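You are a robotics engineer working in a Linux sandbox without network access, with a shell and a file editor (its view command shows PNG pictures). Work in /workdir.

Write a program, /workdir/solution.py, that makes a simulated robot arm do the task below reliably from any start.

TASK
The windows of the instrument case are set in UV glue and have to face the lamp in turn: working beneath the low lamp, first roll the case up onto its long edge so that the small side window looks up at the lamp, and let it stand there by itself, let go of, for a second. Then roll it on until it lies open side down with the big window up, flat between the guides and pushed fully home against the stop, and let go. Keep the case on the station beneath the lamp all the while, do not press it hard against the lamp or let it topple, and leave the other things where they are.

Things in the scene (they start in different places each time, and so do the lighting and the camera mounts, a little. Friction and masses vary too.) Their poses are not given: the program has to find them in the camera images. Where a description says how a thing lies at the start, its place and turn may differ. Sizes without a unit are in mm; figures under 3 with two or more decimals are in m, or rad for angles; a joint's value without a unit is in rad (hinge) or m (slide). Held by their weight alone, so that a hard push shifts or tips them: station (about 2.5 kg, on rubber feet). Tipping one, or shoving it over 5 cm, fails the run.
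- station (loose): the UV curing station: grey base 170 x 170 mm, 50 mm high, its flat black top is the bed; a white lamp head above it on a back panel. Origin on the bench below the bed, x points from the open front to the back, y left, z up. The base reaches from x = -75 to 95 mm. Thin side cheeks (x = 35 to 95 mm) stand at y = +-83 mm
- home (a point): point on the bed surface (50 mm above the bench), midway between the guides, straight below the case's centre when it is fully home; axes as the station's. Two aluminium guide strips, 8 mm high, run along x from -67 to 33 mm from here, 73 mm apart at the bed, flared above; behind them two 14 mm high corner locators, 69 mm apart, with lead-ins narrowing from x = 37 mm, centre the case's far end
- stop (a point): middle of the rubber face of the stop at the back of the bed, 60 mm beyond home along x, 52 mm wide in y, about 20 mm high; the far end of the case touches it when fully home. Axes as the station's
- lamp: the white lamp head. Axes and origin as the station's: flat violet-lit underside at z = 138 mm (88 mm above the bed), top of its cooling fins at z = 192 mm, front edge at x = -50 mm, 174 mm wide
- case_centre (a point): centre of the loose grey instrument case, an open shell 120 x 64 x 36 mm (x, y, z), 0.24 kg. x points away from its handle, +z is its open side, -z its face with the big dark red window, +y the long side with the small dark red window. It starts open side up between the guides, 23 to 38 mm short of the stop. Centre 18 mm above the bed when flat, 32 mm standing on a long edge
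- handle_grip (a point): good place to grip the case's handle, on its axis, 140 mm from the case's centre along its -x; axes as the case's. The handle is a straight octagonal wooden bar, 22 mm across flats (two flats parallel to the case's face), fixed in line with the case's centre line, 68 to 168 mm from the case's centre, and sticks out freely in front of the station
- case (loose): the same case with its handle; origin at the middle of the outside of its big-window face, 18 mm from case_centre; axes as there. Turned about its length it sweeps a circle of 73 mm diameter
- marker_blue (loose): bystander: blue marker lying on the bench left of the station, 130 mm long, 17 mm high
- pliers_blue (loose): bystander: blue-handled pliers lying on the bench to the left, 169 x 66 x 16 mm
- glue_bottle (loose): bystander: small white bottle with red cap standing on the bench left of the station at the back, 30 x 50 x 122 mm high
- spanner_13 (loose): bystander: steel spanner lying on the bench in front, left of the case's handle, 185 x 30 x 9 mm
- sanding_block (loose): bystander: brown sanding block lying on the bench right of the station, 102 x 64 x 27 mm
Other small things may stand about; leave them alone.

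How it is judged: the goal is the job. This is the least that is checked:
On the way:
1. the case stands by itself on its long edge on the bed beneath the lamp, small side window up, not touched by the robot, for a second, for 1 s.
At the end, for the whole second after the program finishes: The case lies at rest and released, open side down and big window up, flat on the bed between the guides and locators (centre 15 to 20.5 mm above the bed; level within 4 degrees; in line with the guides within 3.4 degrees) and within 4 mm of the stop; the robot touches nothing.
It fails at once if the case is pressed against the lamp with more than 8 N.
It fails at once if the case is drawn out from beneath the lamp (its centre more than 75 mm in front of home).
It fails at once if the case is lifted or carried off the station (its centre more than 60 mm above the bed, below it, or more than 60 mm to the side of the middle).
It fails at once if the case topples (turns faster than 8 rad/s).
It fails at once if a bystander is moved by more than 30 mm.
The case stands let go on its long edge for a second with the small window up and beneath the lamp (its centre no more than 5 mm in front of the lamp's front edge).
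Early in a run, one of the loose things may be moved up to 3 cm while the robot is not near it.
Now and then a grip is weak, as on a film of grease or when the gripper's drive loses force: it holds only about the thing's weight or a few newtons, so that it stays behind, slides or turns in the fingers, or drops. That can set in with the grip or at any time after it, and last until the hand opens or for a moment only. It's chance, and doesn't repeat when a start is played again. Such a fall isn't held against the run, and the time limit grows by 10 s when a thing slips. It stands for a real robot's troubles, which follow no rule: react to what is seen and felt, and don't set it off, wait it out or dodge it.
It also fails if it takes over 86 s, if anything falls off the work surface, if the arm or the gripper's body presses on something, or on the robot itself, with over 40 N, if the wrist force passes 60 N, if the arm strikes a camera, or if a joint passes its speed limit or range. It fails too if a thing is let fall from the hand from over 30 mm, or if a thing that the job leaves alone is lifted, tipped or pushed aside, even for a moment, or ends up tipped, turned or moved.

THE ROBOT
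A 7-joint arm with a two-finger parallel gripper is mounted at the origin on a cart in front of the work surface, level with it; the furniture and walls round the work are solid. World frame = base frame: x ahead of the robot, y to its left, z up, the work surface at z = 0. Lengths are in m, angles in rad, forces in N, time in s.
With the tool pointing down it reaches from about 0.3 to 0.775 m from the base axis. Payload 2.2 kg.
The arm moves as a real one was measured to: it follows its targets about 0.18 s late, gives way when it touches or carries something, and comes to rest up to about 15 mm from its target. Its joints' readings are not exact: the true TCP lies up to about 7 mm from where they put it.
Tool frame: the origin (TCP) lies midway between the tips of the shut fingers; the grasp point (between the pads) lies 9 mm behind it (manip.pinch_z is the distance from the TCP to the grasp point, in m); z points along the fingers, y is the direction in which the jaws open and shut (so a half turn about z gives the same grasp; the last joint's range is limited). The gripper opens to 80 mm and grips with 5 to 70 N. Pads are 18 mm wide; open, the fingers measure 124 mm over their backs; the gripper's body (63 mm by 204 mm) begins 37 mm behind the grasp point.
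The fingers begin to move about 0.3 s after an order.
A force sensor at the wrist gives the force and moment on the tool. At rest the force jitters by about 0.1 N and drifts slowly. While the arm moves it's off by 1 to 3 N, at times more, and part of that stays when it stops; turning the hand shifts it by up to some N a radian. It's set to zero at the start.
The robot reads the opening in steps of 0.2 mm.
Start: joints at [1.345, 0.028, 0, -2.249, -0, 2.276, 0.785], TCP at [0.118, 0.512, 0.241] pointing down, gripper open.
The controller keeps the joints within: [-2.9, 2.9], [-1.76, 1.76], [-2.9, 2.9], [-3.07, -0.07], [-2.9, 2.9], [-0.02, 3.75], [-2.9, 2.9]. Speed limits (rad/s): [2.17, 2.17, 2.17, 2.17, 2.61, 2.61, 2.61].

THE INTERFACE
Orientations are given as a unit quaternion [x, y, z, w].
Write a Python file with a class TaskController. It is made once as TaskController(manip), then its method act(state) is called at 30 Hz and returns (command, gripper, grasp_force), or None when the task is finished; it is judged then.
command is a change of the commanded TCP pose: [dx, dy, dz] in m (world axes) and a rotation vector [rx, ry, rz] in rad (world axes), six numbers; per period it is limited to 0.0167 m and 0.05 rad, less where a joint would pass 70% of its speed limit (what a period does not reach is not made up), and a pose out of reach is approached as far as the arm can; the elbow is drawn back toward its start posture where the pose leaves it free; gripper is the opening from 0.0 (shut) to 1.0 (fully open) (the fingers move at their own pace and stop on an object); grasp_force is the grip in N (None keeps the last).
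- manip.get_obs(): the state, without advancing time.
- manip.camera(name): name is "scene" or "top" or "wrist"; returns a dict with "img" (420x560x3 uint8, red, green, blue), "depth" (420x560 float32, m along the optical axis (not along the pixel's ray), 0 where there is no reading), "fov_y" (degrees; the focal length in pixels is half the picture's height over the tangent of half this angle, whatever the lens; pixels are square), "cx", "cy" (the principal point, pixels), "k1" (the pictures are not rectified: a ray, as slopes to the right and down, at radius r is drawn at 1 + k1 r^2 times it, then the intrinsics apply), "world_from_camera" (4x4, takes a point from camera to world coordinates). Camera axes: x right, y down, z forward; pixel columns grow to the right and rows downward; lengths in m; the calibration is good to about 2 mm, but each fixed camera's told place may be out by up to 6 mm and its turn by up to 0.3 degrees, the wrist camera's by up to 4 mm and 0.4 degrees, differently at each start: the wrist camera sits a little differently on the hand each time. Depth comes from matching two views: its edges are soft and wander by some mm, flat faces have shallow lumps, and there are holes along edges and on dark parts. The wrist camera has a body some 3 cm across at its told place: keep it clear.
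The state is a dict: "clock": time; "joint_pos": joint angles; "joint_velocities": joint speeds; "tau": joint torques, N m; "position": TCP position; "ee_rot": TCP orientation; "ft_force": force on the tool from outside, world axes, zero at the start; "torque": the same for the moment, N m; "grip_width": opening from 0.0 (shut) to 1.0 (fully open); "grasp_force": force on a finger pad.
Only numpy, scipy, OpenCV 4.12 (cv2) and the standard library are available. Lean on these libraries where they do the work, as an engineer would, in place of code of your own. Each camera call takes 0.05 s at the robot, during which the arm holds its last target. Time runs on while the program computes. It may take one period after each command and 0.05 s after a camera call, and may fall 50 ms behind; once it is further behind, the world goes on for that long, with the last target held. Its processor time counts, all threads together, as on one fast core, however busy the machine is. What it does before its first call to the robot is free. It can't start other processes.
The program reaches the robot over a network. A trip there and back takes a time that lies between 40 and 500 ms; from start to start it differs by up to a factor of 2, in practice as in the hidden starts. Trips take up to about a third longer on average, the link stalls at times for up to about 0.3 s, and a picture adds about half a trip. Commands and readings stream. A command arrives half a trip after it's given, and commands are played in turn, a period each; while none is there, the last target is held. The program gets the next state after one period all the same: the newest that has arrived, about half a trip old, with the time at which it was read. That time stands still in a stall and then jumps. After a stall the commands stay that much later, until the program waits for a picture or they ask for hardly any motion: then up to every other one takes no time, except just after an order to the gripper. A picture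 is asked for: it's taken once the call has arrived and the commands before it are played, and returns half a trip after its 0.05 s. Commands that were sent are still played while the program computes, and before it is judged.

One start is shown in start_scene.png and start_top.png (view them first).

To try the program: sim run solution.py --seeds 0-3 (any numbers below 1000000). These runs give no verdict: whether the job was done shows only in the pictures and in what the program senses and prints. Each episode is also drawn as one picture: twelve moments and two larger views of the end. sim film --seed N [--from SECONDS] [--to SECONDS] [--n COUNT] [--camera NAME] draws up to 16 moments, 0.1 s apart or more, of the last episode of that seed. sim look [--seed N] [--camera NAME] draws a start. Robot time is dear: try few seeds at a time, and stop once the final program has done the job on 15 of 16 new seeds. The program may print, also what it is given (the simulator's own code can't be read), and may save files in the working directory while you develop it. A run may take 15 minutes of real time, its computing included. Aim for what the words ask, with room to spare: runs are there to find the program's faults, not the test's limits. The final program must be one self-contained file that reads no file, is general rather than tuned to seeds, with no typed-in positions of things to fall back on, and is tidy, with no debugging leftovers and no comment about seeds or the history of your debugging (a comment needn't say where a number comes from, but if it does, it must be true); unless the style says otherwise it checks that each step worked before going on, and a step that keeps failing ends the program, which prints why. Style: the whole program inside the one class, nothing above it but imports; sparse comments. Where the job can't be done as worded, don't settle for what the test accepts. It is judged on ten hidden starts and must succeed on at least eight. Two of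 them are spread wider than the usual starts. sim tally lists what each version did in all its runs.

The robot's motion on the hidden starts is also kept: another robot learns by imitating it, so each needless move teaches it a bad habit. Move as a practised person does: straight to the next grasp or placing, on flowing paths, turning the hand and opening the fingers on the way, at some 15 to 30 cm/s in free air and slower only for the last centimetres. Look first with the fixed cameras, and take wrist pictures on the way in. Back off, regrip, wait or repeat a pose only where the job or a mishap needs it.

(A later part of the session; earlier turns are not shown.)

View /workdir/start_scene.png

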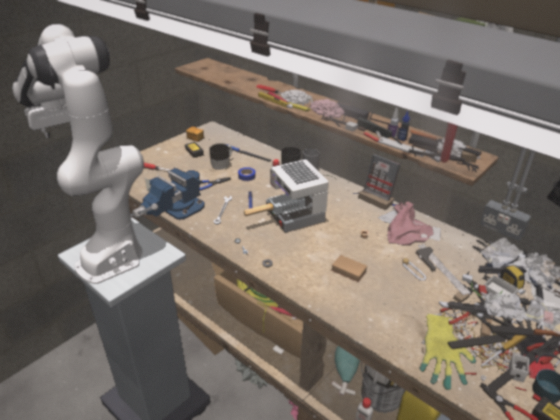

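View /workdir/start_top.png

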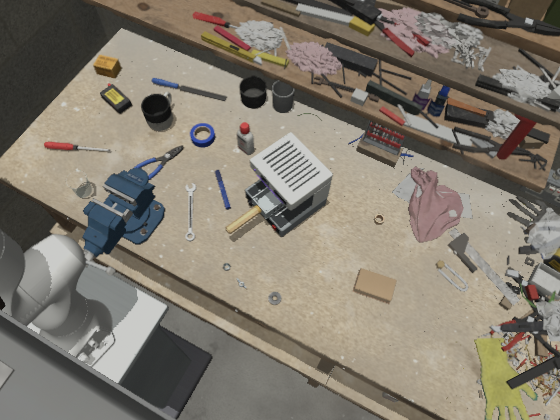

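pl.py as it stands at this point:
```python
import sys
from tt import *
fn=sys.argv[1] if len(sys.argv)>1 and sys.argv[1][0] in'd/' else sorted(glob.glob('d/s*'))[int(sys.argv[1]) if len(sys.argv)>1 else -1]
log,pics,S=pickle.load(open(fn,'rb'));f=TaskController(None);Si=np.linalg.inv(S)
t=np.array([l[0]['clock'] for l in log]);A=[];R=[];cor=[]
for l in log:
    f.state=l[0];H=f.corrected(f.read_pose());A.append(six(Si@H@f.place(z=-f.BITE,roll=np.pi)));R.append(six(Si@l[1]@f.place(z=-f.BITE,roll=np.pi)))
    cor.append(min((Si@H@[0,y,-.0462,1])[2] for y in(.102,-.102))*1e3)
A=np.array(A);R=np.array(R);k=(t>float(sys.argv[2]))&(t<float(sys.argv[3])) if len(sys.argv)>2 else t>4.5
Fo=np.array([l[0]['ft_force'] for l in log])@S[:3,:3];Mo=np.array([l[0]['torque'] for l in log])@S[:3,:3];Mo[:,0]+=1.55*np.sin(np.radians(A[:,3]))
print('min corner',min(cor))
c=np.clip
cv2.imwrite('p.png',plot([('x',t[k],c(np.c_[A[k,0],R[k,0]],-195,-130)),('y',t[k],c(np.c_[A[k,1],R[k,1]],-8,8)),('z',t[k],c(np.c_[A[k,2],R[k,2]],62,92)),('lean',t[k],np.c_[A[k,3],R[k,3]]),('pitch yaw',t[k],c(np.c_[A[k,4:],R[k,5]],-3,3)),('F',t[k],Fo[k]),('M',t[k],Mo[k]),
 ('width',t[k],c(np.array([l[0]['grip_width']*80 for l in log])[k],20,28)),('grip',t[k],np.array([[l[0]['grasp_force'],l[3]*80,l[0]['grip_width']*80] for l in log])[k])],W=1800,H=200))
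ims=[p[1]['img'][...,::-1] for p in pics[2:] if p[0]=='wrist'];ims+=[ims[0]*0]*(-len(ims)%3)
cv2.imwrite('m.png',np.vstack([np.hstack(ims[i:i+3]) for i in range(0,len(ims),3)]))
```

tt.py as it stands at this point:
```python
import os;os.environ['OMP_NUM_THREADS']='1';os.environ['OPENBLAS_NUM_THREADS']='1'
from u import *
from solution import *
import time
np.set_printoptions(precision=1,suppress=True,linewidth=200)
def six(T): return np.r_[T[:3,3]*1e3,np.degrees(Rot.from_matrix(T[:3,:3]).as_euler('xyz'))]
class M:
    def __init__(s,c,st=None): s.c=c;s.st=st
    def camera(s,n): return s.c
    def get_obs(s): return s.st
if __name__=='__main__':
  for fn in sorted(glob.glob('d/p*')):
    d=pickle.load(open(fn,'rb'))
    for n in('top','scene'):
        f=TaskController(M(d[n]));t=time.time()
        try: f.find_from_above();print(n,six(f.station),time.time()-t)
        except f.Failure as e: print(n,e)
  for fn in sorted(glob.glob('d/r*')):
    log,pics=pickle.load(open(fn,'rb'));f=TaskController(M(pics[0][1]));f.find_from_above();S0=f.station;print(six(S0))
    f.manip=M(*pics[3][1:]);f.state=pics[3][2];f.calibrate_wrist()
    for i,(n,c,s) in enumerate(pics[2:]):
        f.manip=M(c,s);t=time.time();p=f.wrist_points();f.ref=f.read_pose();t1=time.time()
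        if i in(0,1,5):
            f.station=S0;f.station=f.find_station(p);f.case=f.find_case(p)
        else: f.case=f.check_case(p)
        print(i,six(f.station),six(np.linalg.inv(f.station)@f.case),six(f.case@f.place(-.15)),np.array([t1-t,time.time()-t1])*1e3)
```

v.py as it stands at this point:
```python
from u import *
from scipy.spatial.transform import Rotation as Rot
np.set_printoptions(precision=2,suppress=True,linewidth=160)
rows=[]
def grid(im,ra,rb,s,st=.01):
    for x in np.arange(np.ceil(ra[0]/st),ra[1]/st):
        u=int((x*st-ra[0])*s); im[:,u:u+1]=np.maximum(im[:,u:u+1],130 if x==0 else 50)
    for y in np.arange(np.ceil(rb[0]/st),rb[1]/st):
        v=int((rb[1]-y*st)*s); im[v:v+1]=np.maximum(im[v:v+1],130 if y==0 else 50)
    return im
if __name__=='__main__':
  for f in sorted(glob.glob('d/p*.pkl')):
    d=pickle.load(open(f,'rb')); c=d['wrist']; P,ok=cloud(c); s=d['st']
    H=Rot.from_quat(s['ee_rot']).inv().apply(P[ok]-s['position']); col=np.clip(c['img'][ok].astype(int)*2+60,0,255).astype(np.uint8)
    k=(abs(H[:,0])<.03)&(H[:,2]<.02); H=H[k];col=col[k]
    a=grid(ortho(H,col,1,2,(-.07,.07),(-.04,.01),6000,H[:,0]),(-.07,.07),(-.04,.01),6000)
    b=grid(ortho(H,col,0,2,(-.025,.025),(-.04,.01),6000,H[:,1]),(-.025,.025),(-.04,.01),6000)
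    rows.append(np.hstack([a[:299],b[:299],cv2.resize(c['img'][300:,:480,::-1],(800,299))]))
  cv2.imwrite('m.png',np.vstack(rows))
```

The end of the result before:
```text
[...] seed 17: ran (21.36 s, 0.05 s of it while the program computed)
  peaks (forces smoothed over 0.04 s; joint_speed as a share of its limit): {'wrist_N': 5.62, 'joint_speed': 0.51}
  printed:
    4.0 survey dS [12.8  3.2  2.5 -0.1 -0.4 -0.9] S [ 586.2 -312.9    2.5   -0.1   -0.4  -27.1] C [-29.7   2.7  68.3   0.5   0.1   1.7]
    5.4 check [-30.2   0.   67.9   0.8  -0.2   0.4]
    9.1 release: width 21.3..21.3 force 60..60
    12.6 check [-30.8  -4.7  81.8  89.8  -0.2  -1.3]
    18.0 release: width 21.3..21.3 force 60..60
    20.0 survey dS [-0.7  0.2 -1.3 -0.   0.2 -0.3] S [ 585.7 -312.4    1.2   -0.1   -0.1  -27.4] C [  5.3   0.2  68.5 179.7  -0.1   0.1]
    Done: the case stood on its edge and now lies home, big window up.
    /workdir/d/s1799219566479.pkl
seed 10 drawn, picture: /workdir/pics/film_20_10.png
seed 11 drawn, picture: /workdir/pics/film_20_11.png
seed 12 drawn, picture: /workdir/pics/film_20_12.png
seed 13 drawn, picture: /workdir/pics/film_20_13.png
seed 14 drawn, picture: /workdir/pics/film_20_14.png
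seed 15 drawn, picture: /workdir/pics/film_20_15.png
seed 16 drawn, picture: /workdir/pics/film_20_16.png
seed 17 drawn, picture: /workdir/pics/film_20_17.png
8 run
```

```bash
cd /workdir; python3 pl.py d/s1799219413049.pkl 5 16; cp p.png p1.png; python3 pl.py d/s1799219519252.pkl 12 27
```

View /workdir/p1.png

View /workdir/p.png

View /workdir/m.png

```text
min corner 24.253568074835105
min corner 22.79941495763796
```

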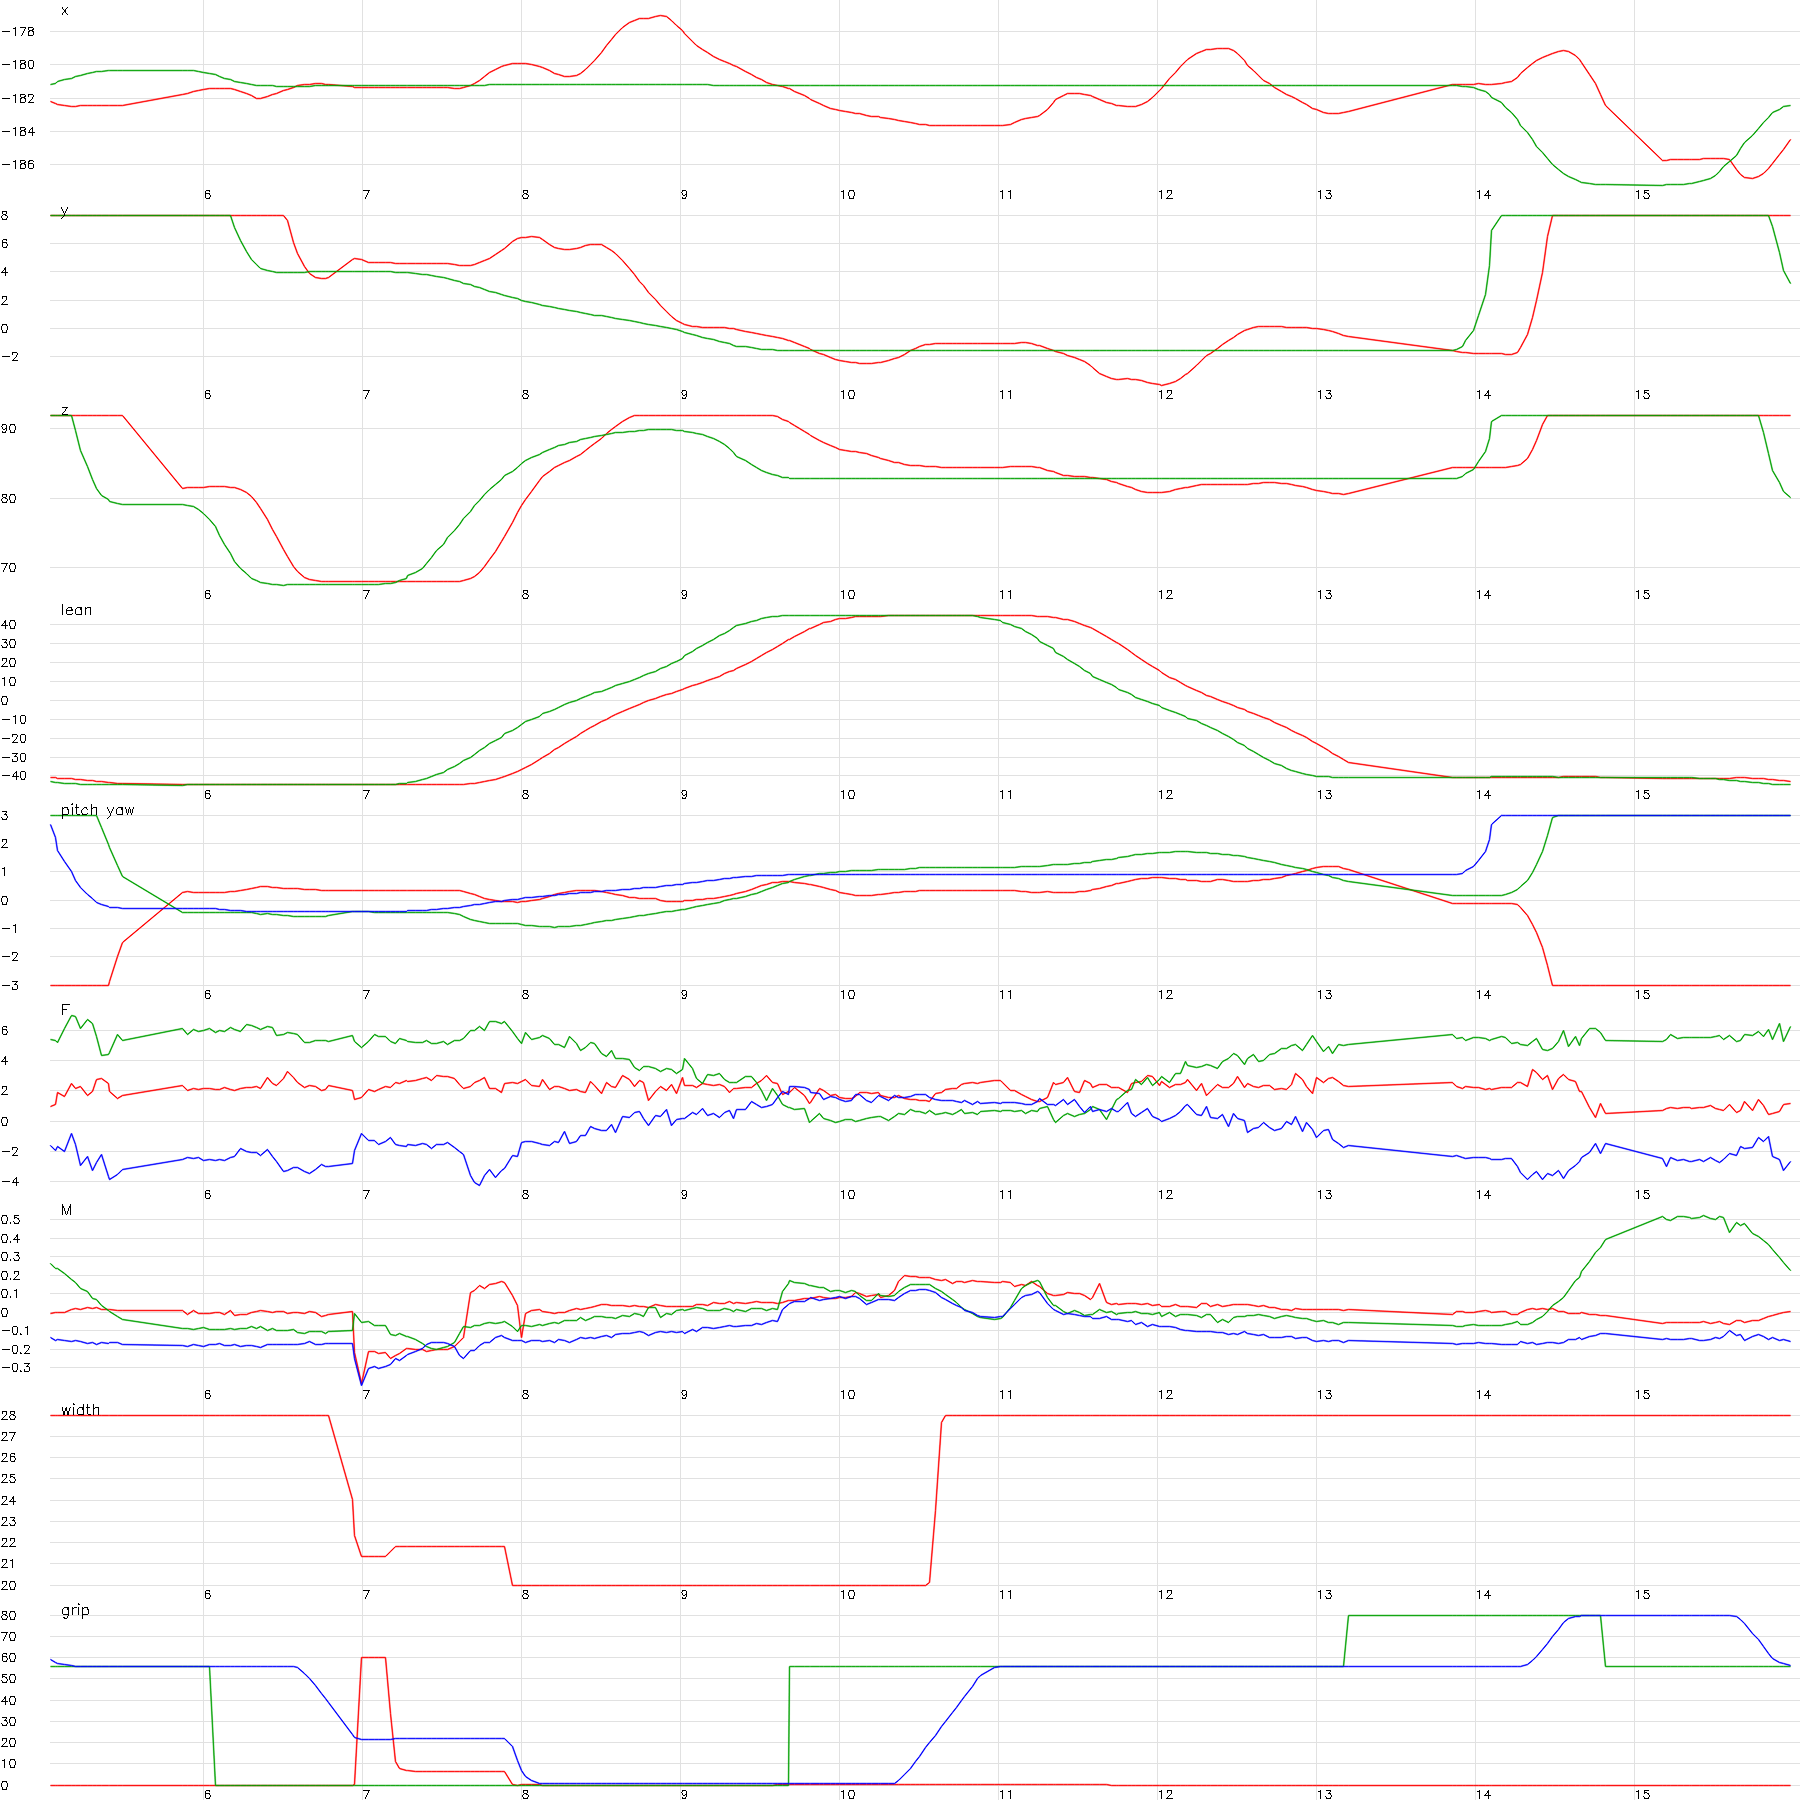

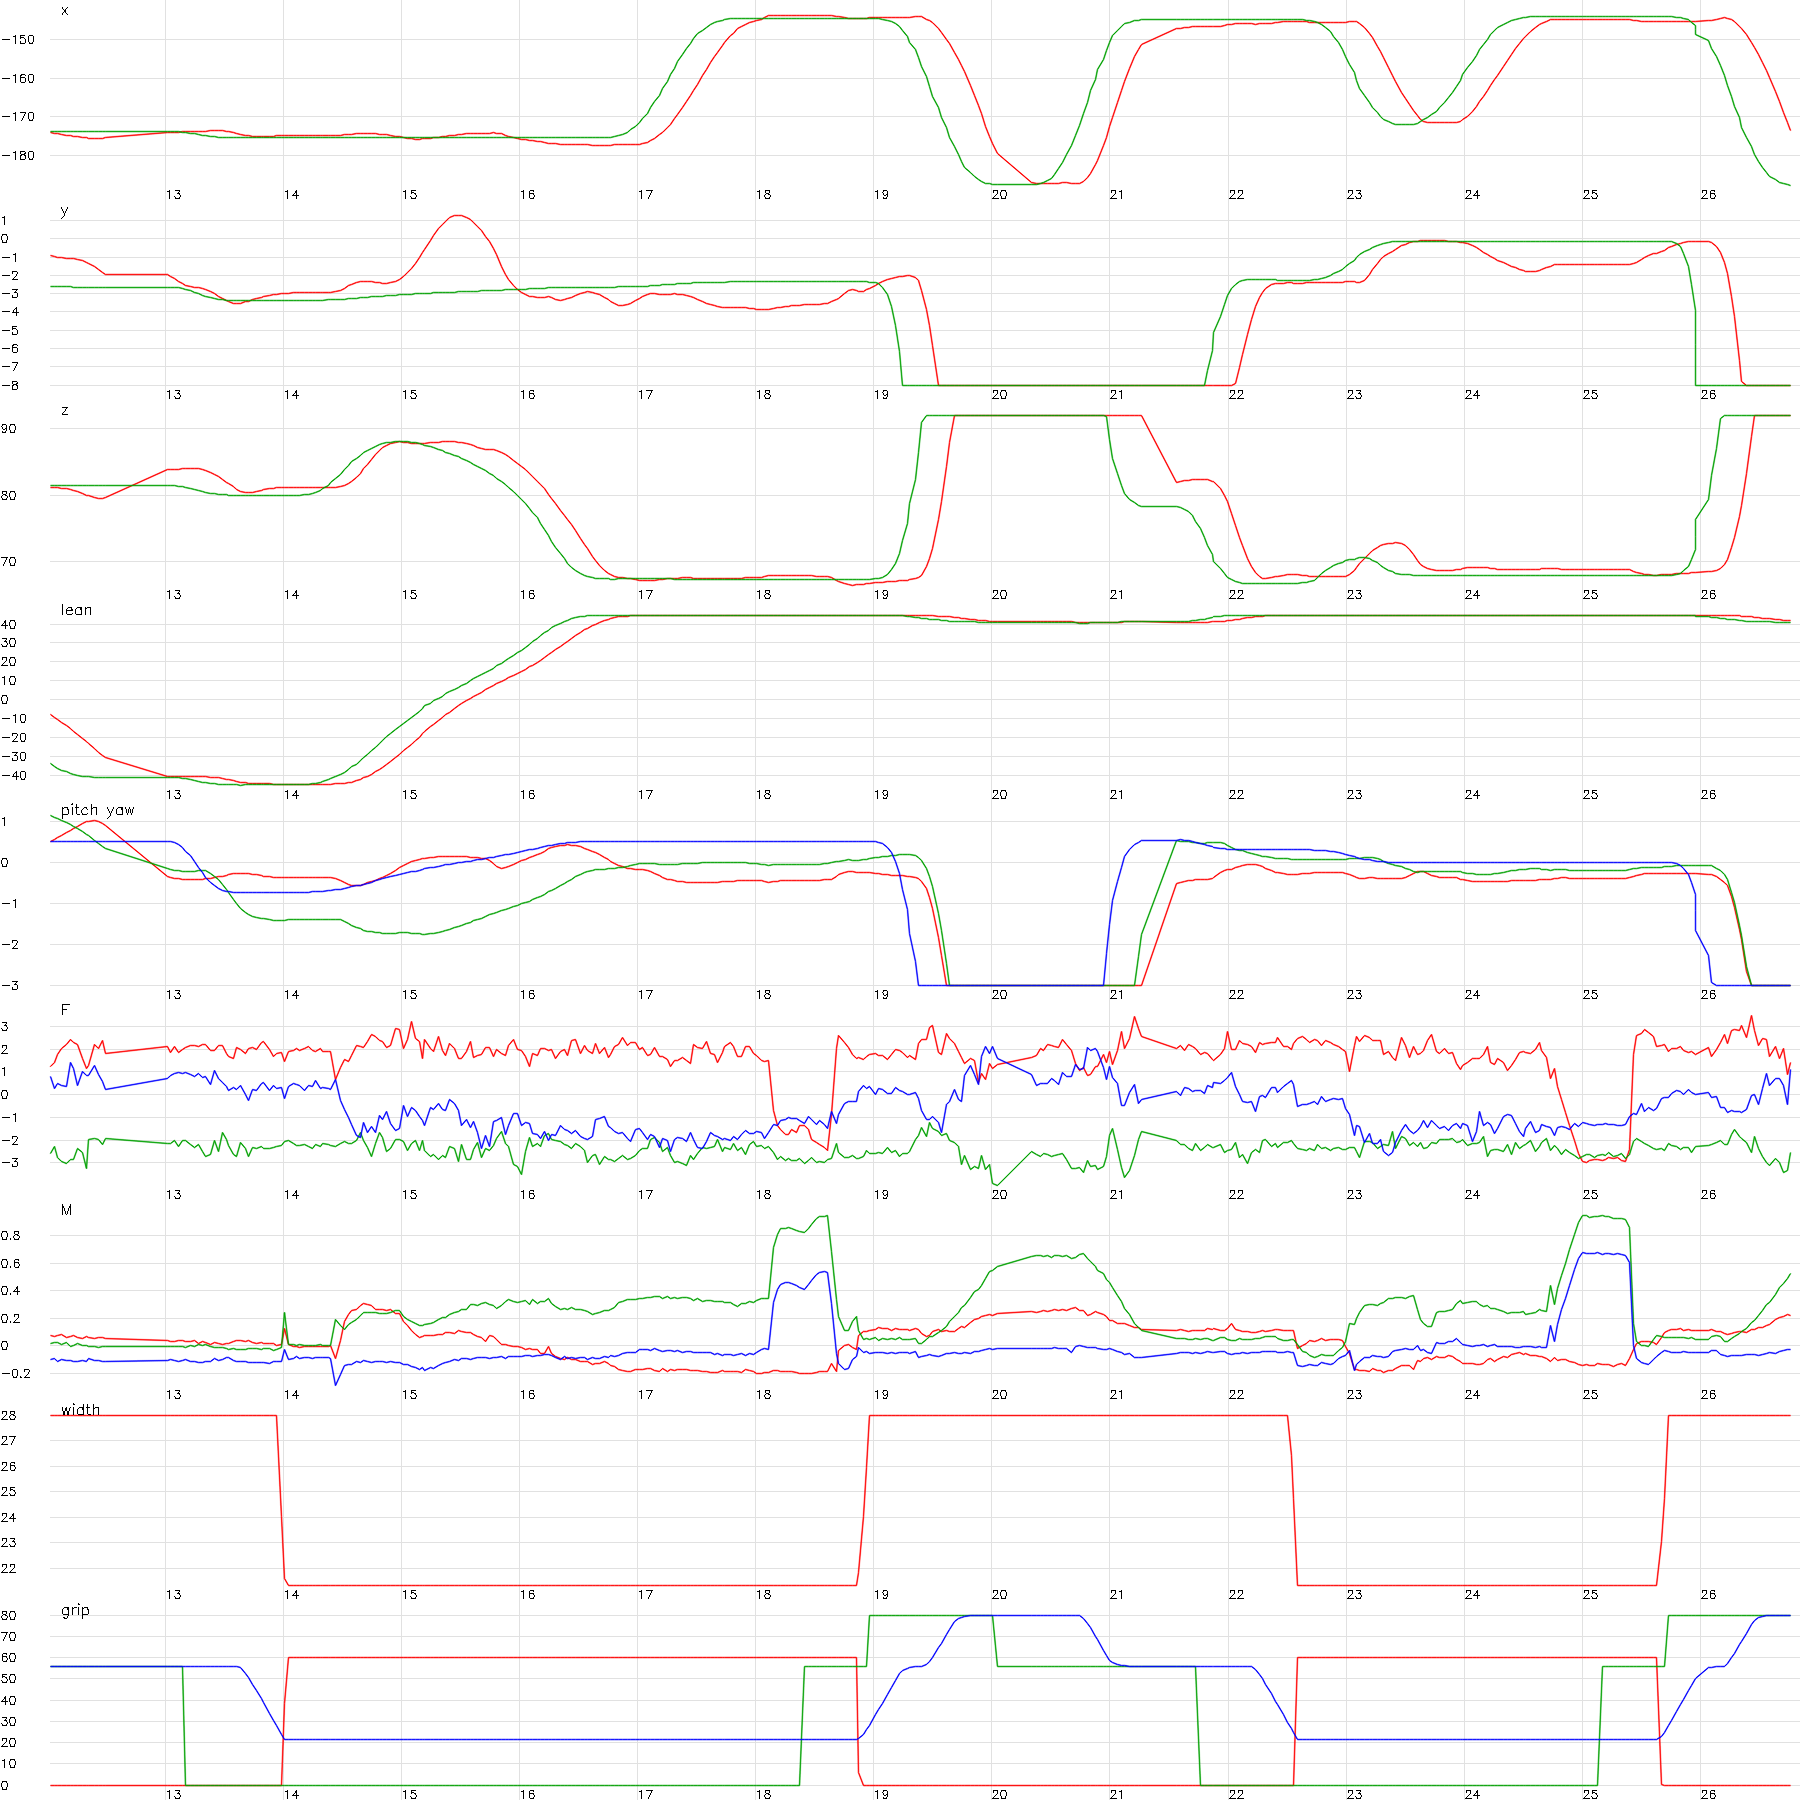

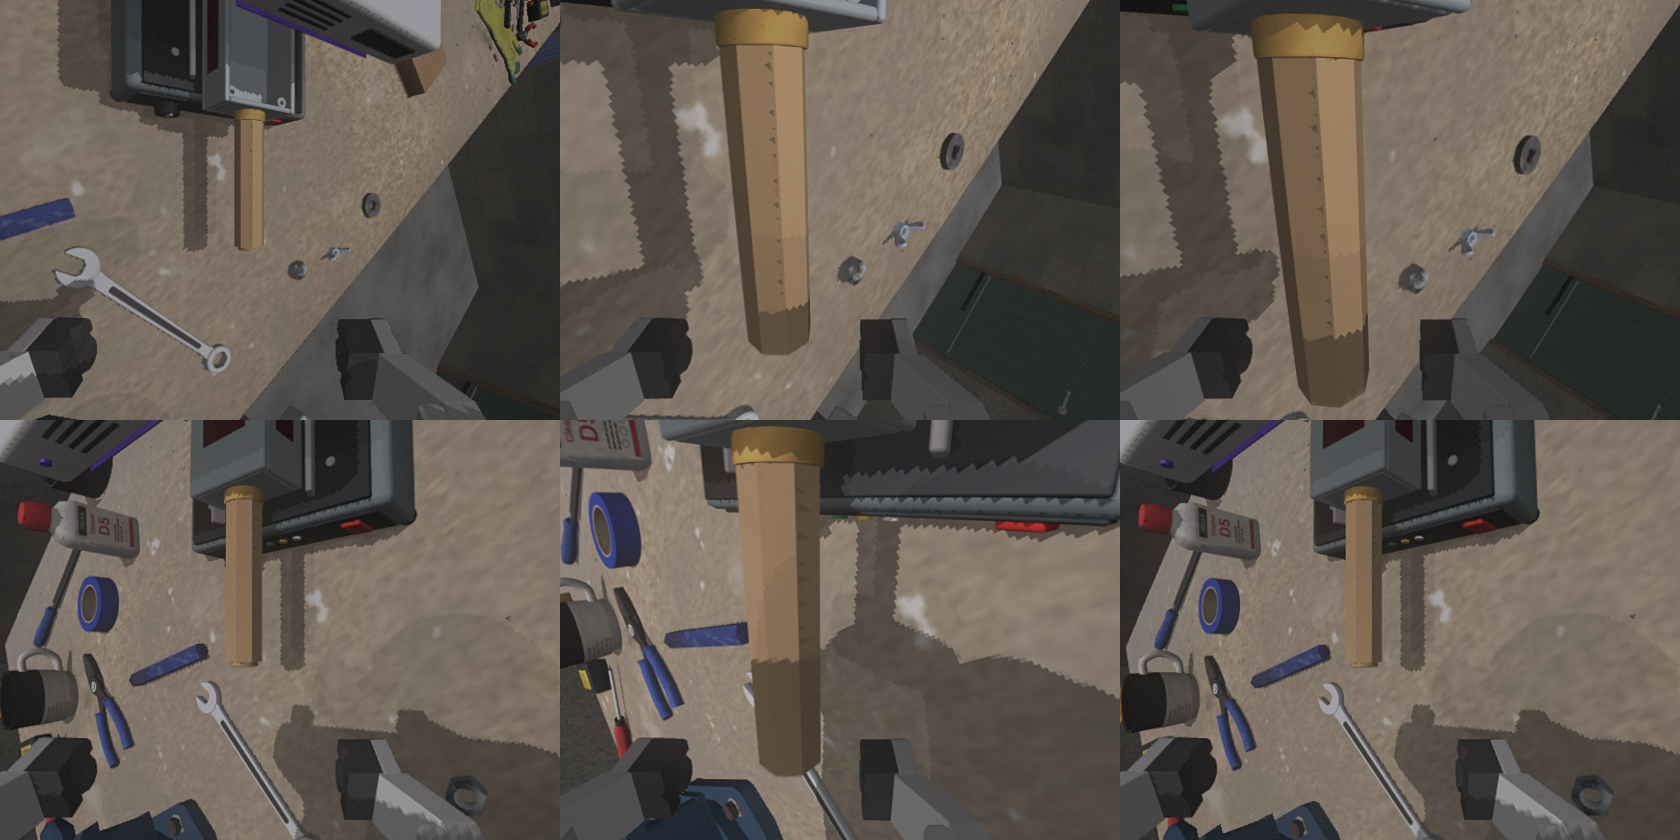

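```bash
cd /workdir; cat > v6.py <<'E'
from tt import *
from v import grid
log,pics,S=pickle.load(open('d/s1799219519252.pkl','rb'))
f=TaskController(M(*pics[0][1:3]));f.state=pics[0][2];f.calibrate_wrist();rows=[]
for i in(5,7):
    f.manip=M(*pics[i][1:3]);f.ref=pics[i][5];f.station=S;p=f.wrist_points();C=f.find_case(p);print(six(np.linalg.inv(S)@C))
    for k in range(3):C,sh=f.fit(f.off_case,f.case_points(p),C,(.01,.01,.01,.3,.05,.1),.001);print(six(np.linalg.inv(S)@C),sh)
    P=f.local(S,p);P=P[(P[:,0]>-.058)&(P[:,0]<.03)];r=(-.06,.06);rz=(.04,.1)
    rows.append(grid(ortho(P,np.full((len(P),3),255,np.uint8),1,2,r,rz,7000,P[:,0]),r,rz,7000))
cv2.imwrite('m.png',np.hstack(rows))
E
python3 v6.py
```

View /workdir/m.png

```text
[  4.95  -0.63  67.87 179.53  -0.12   0.6 ]
[  4.95  -0.63  67.88 179.53  -0.12   0.61] 0.9973009446693657
[  4.95  -0.63  67.88 179.53  -0.12   0.61] 0.9973009446693657
[  4.95  -0.63  67.88 179.53  -0.12   0.61] 0.9973009446693657
[  5.09   0.72  68.03 179.67  -0.22   0.02]
[  5.09   0.72  68.03 179.67  -0.22   0.02] 1.0
[  5.09   0.72  68.03 179.67  -0.22   0.02] 1.0
[  5.09   0.72  68.03 179.67  -0.22   0.02] 1.0
```

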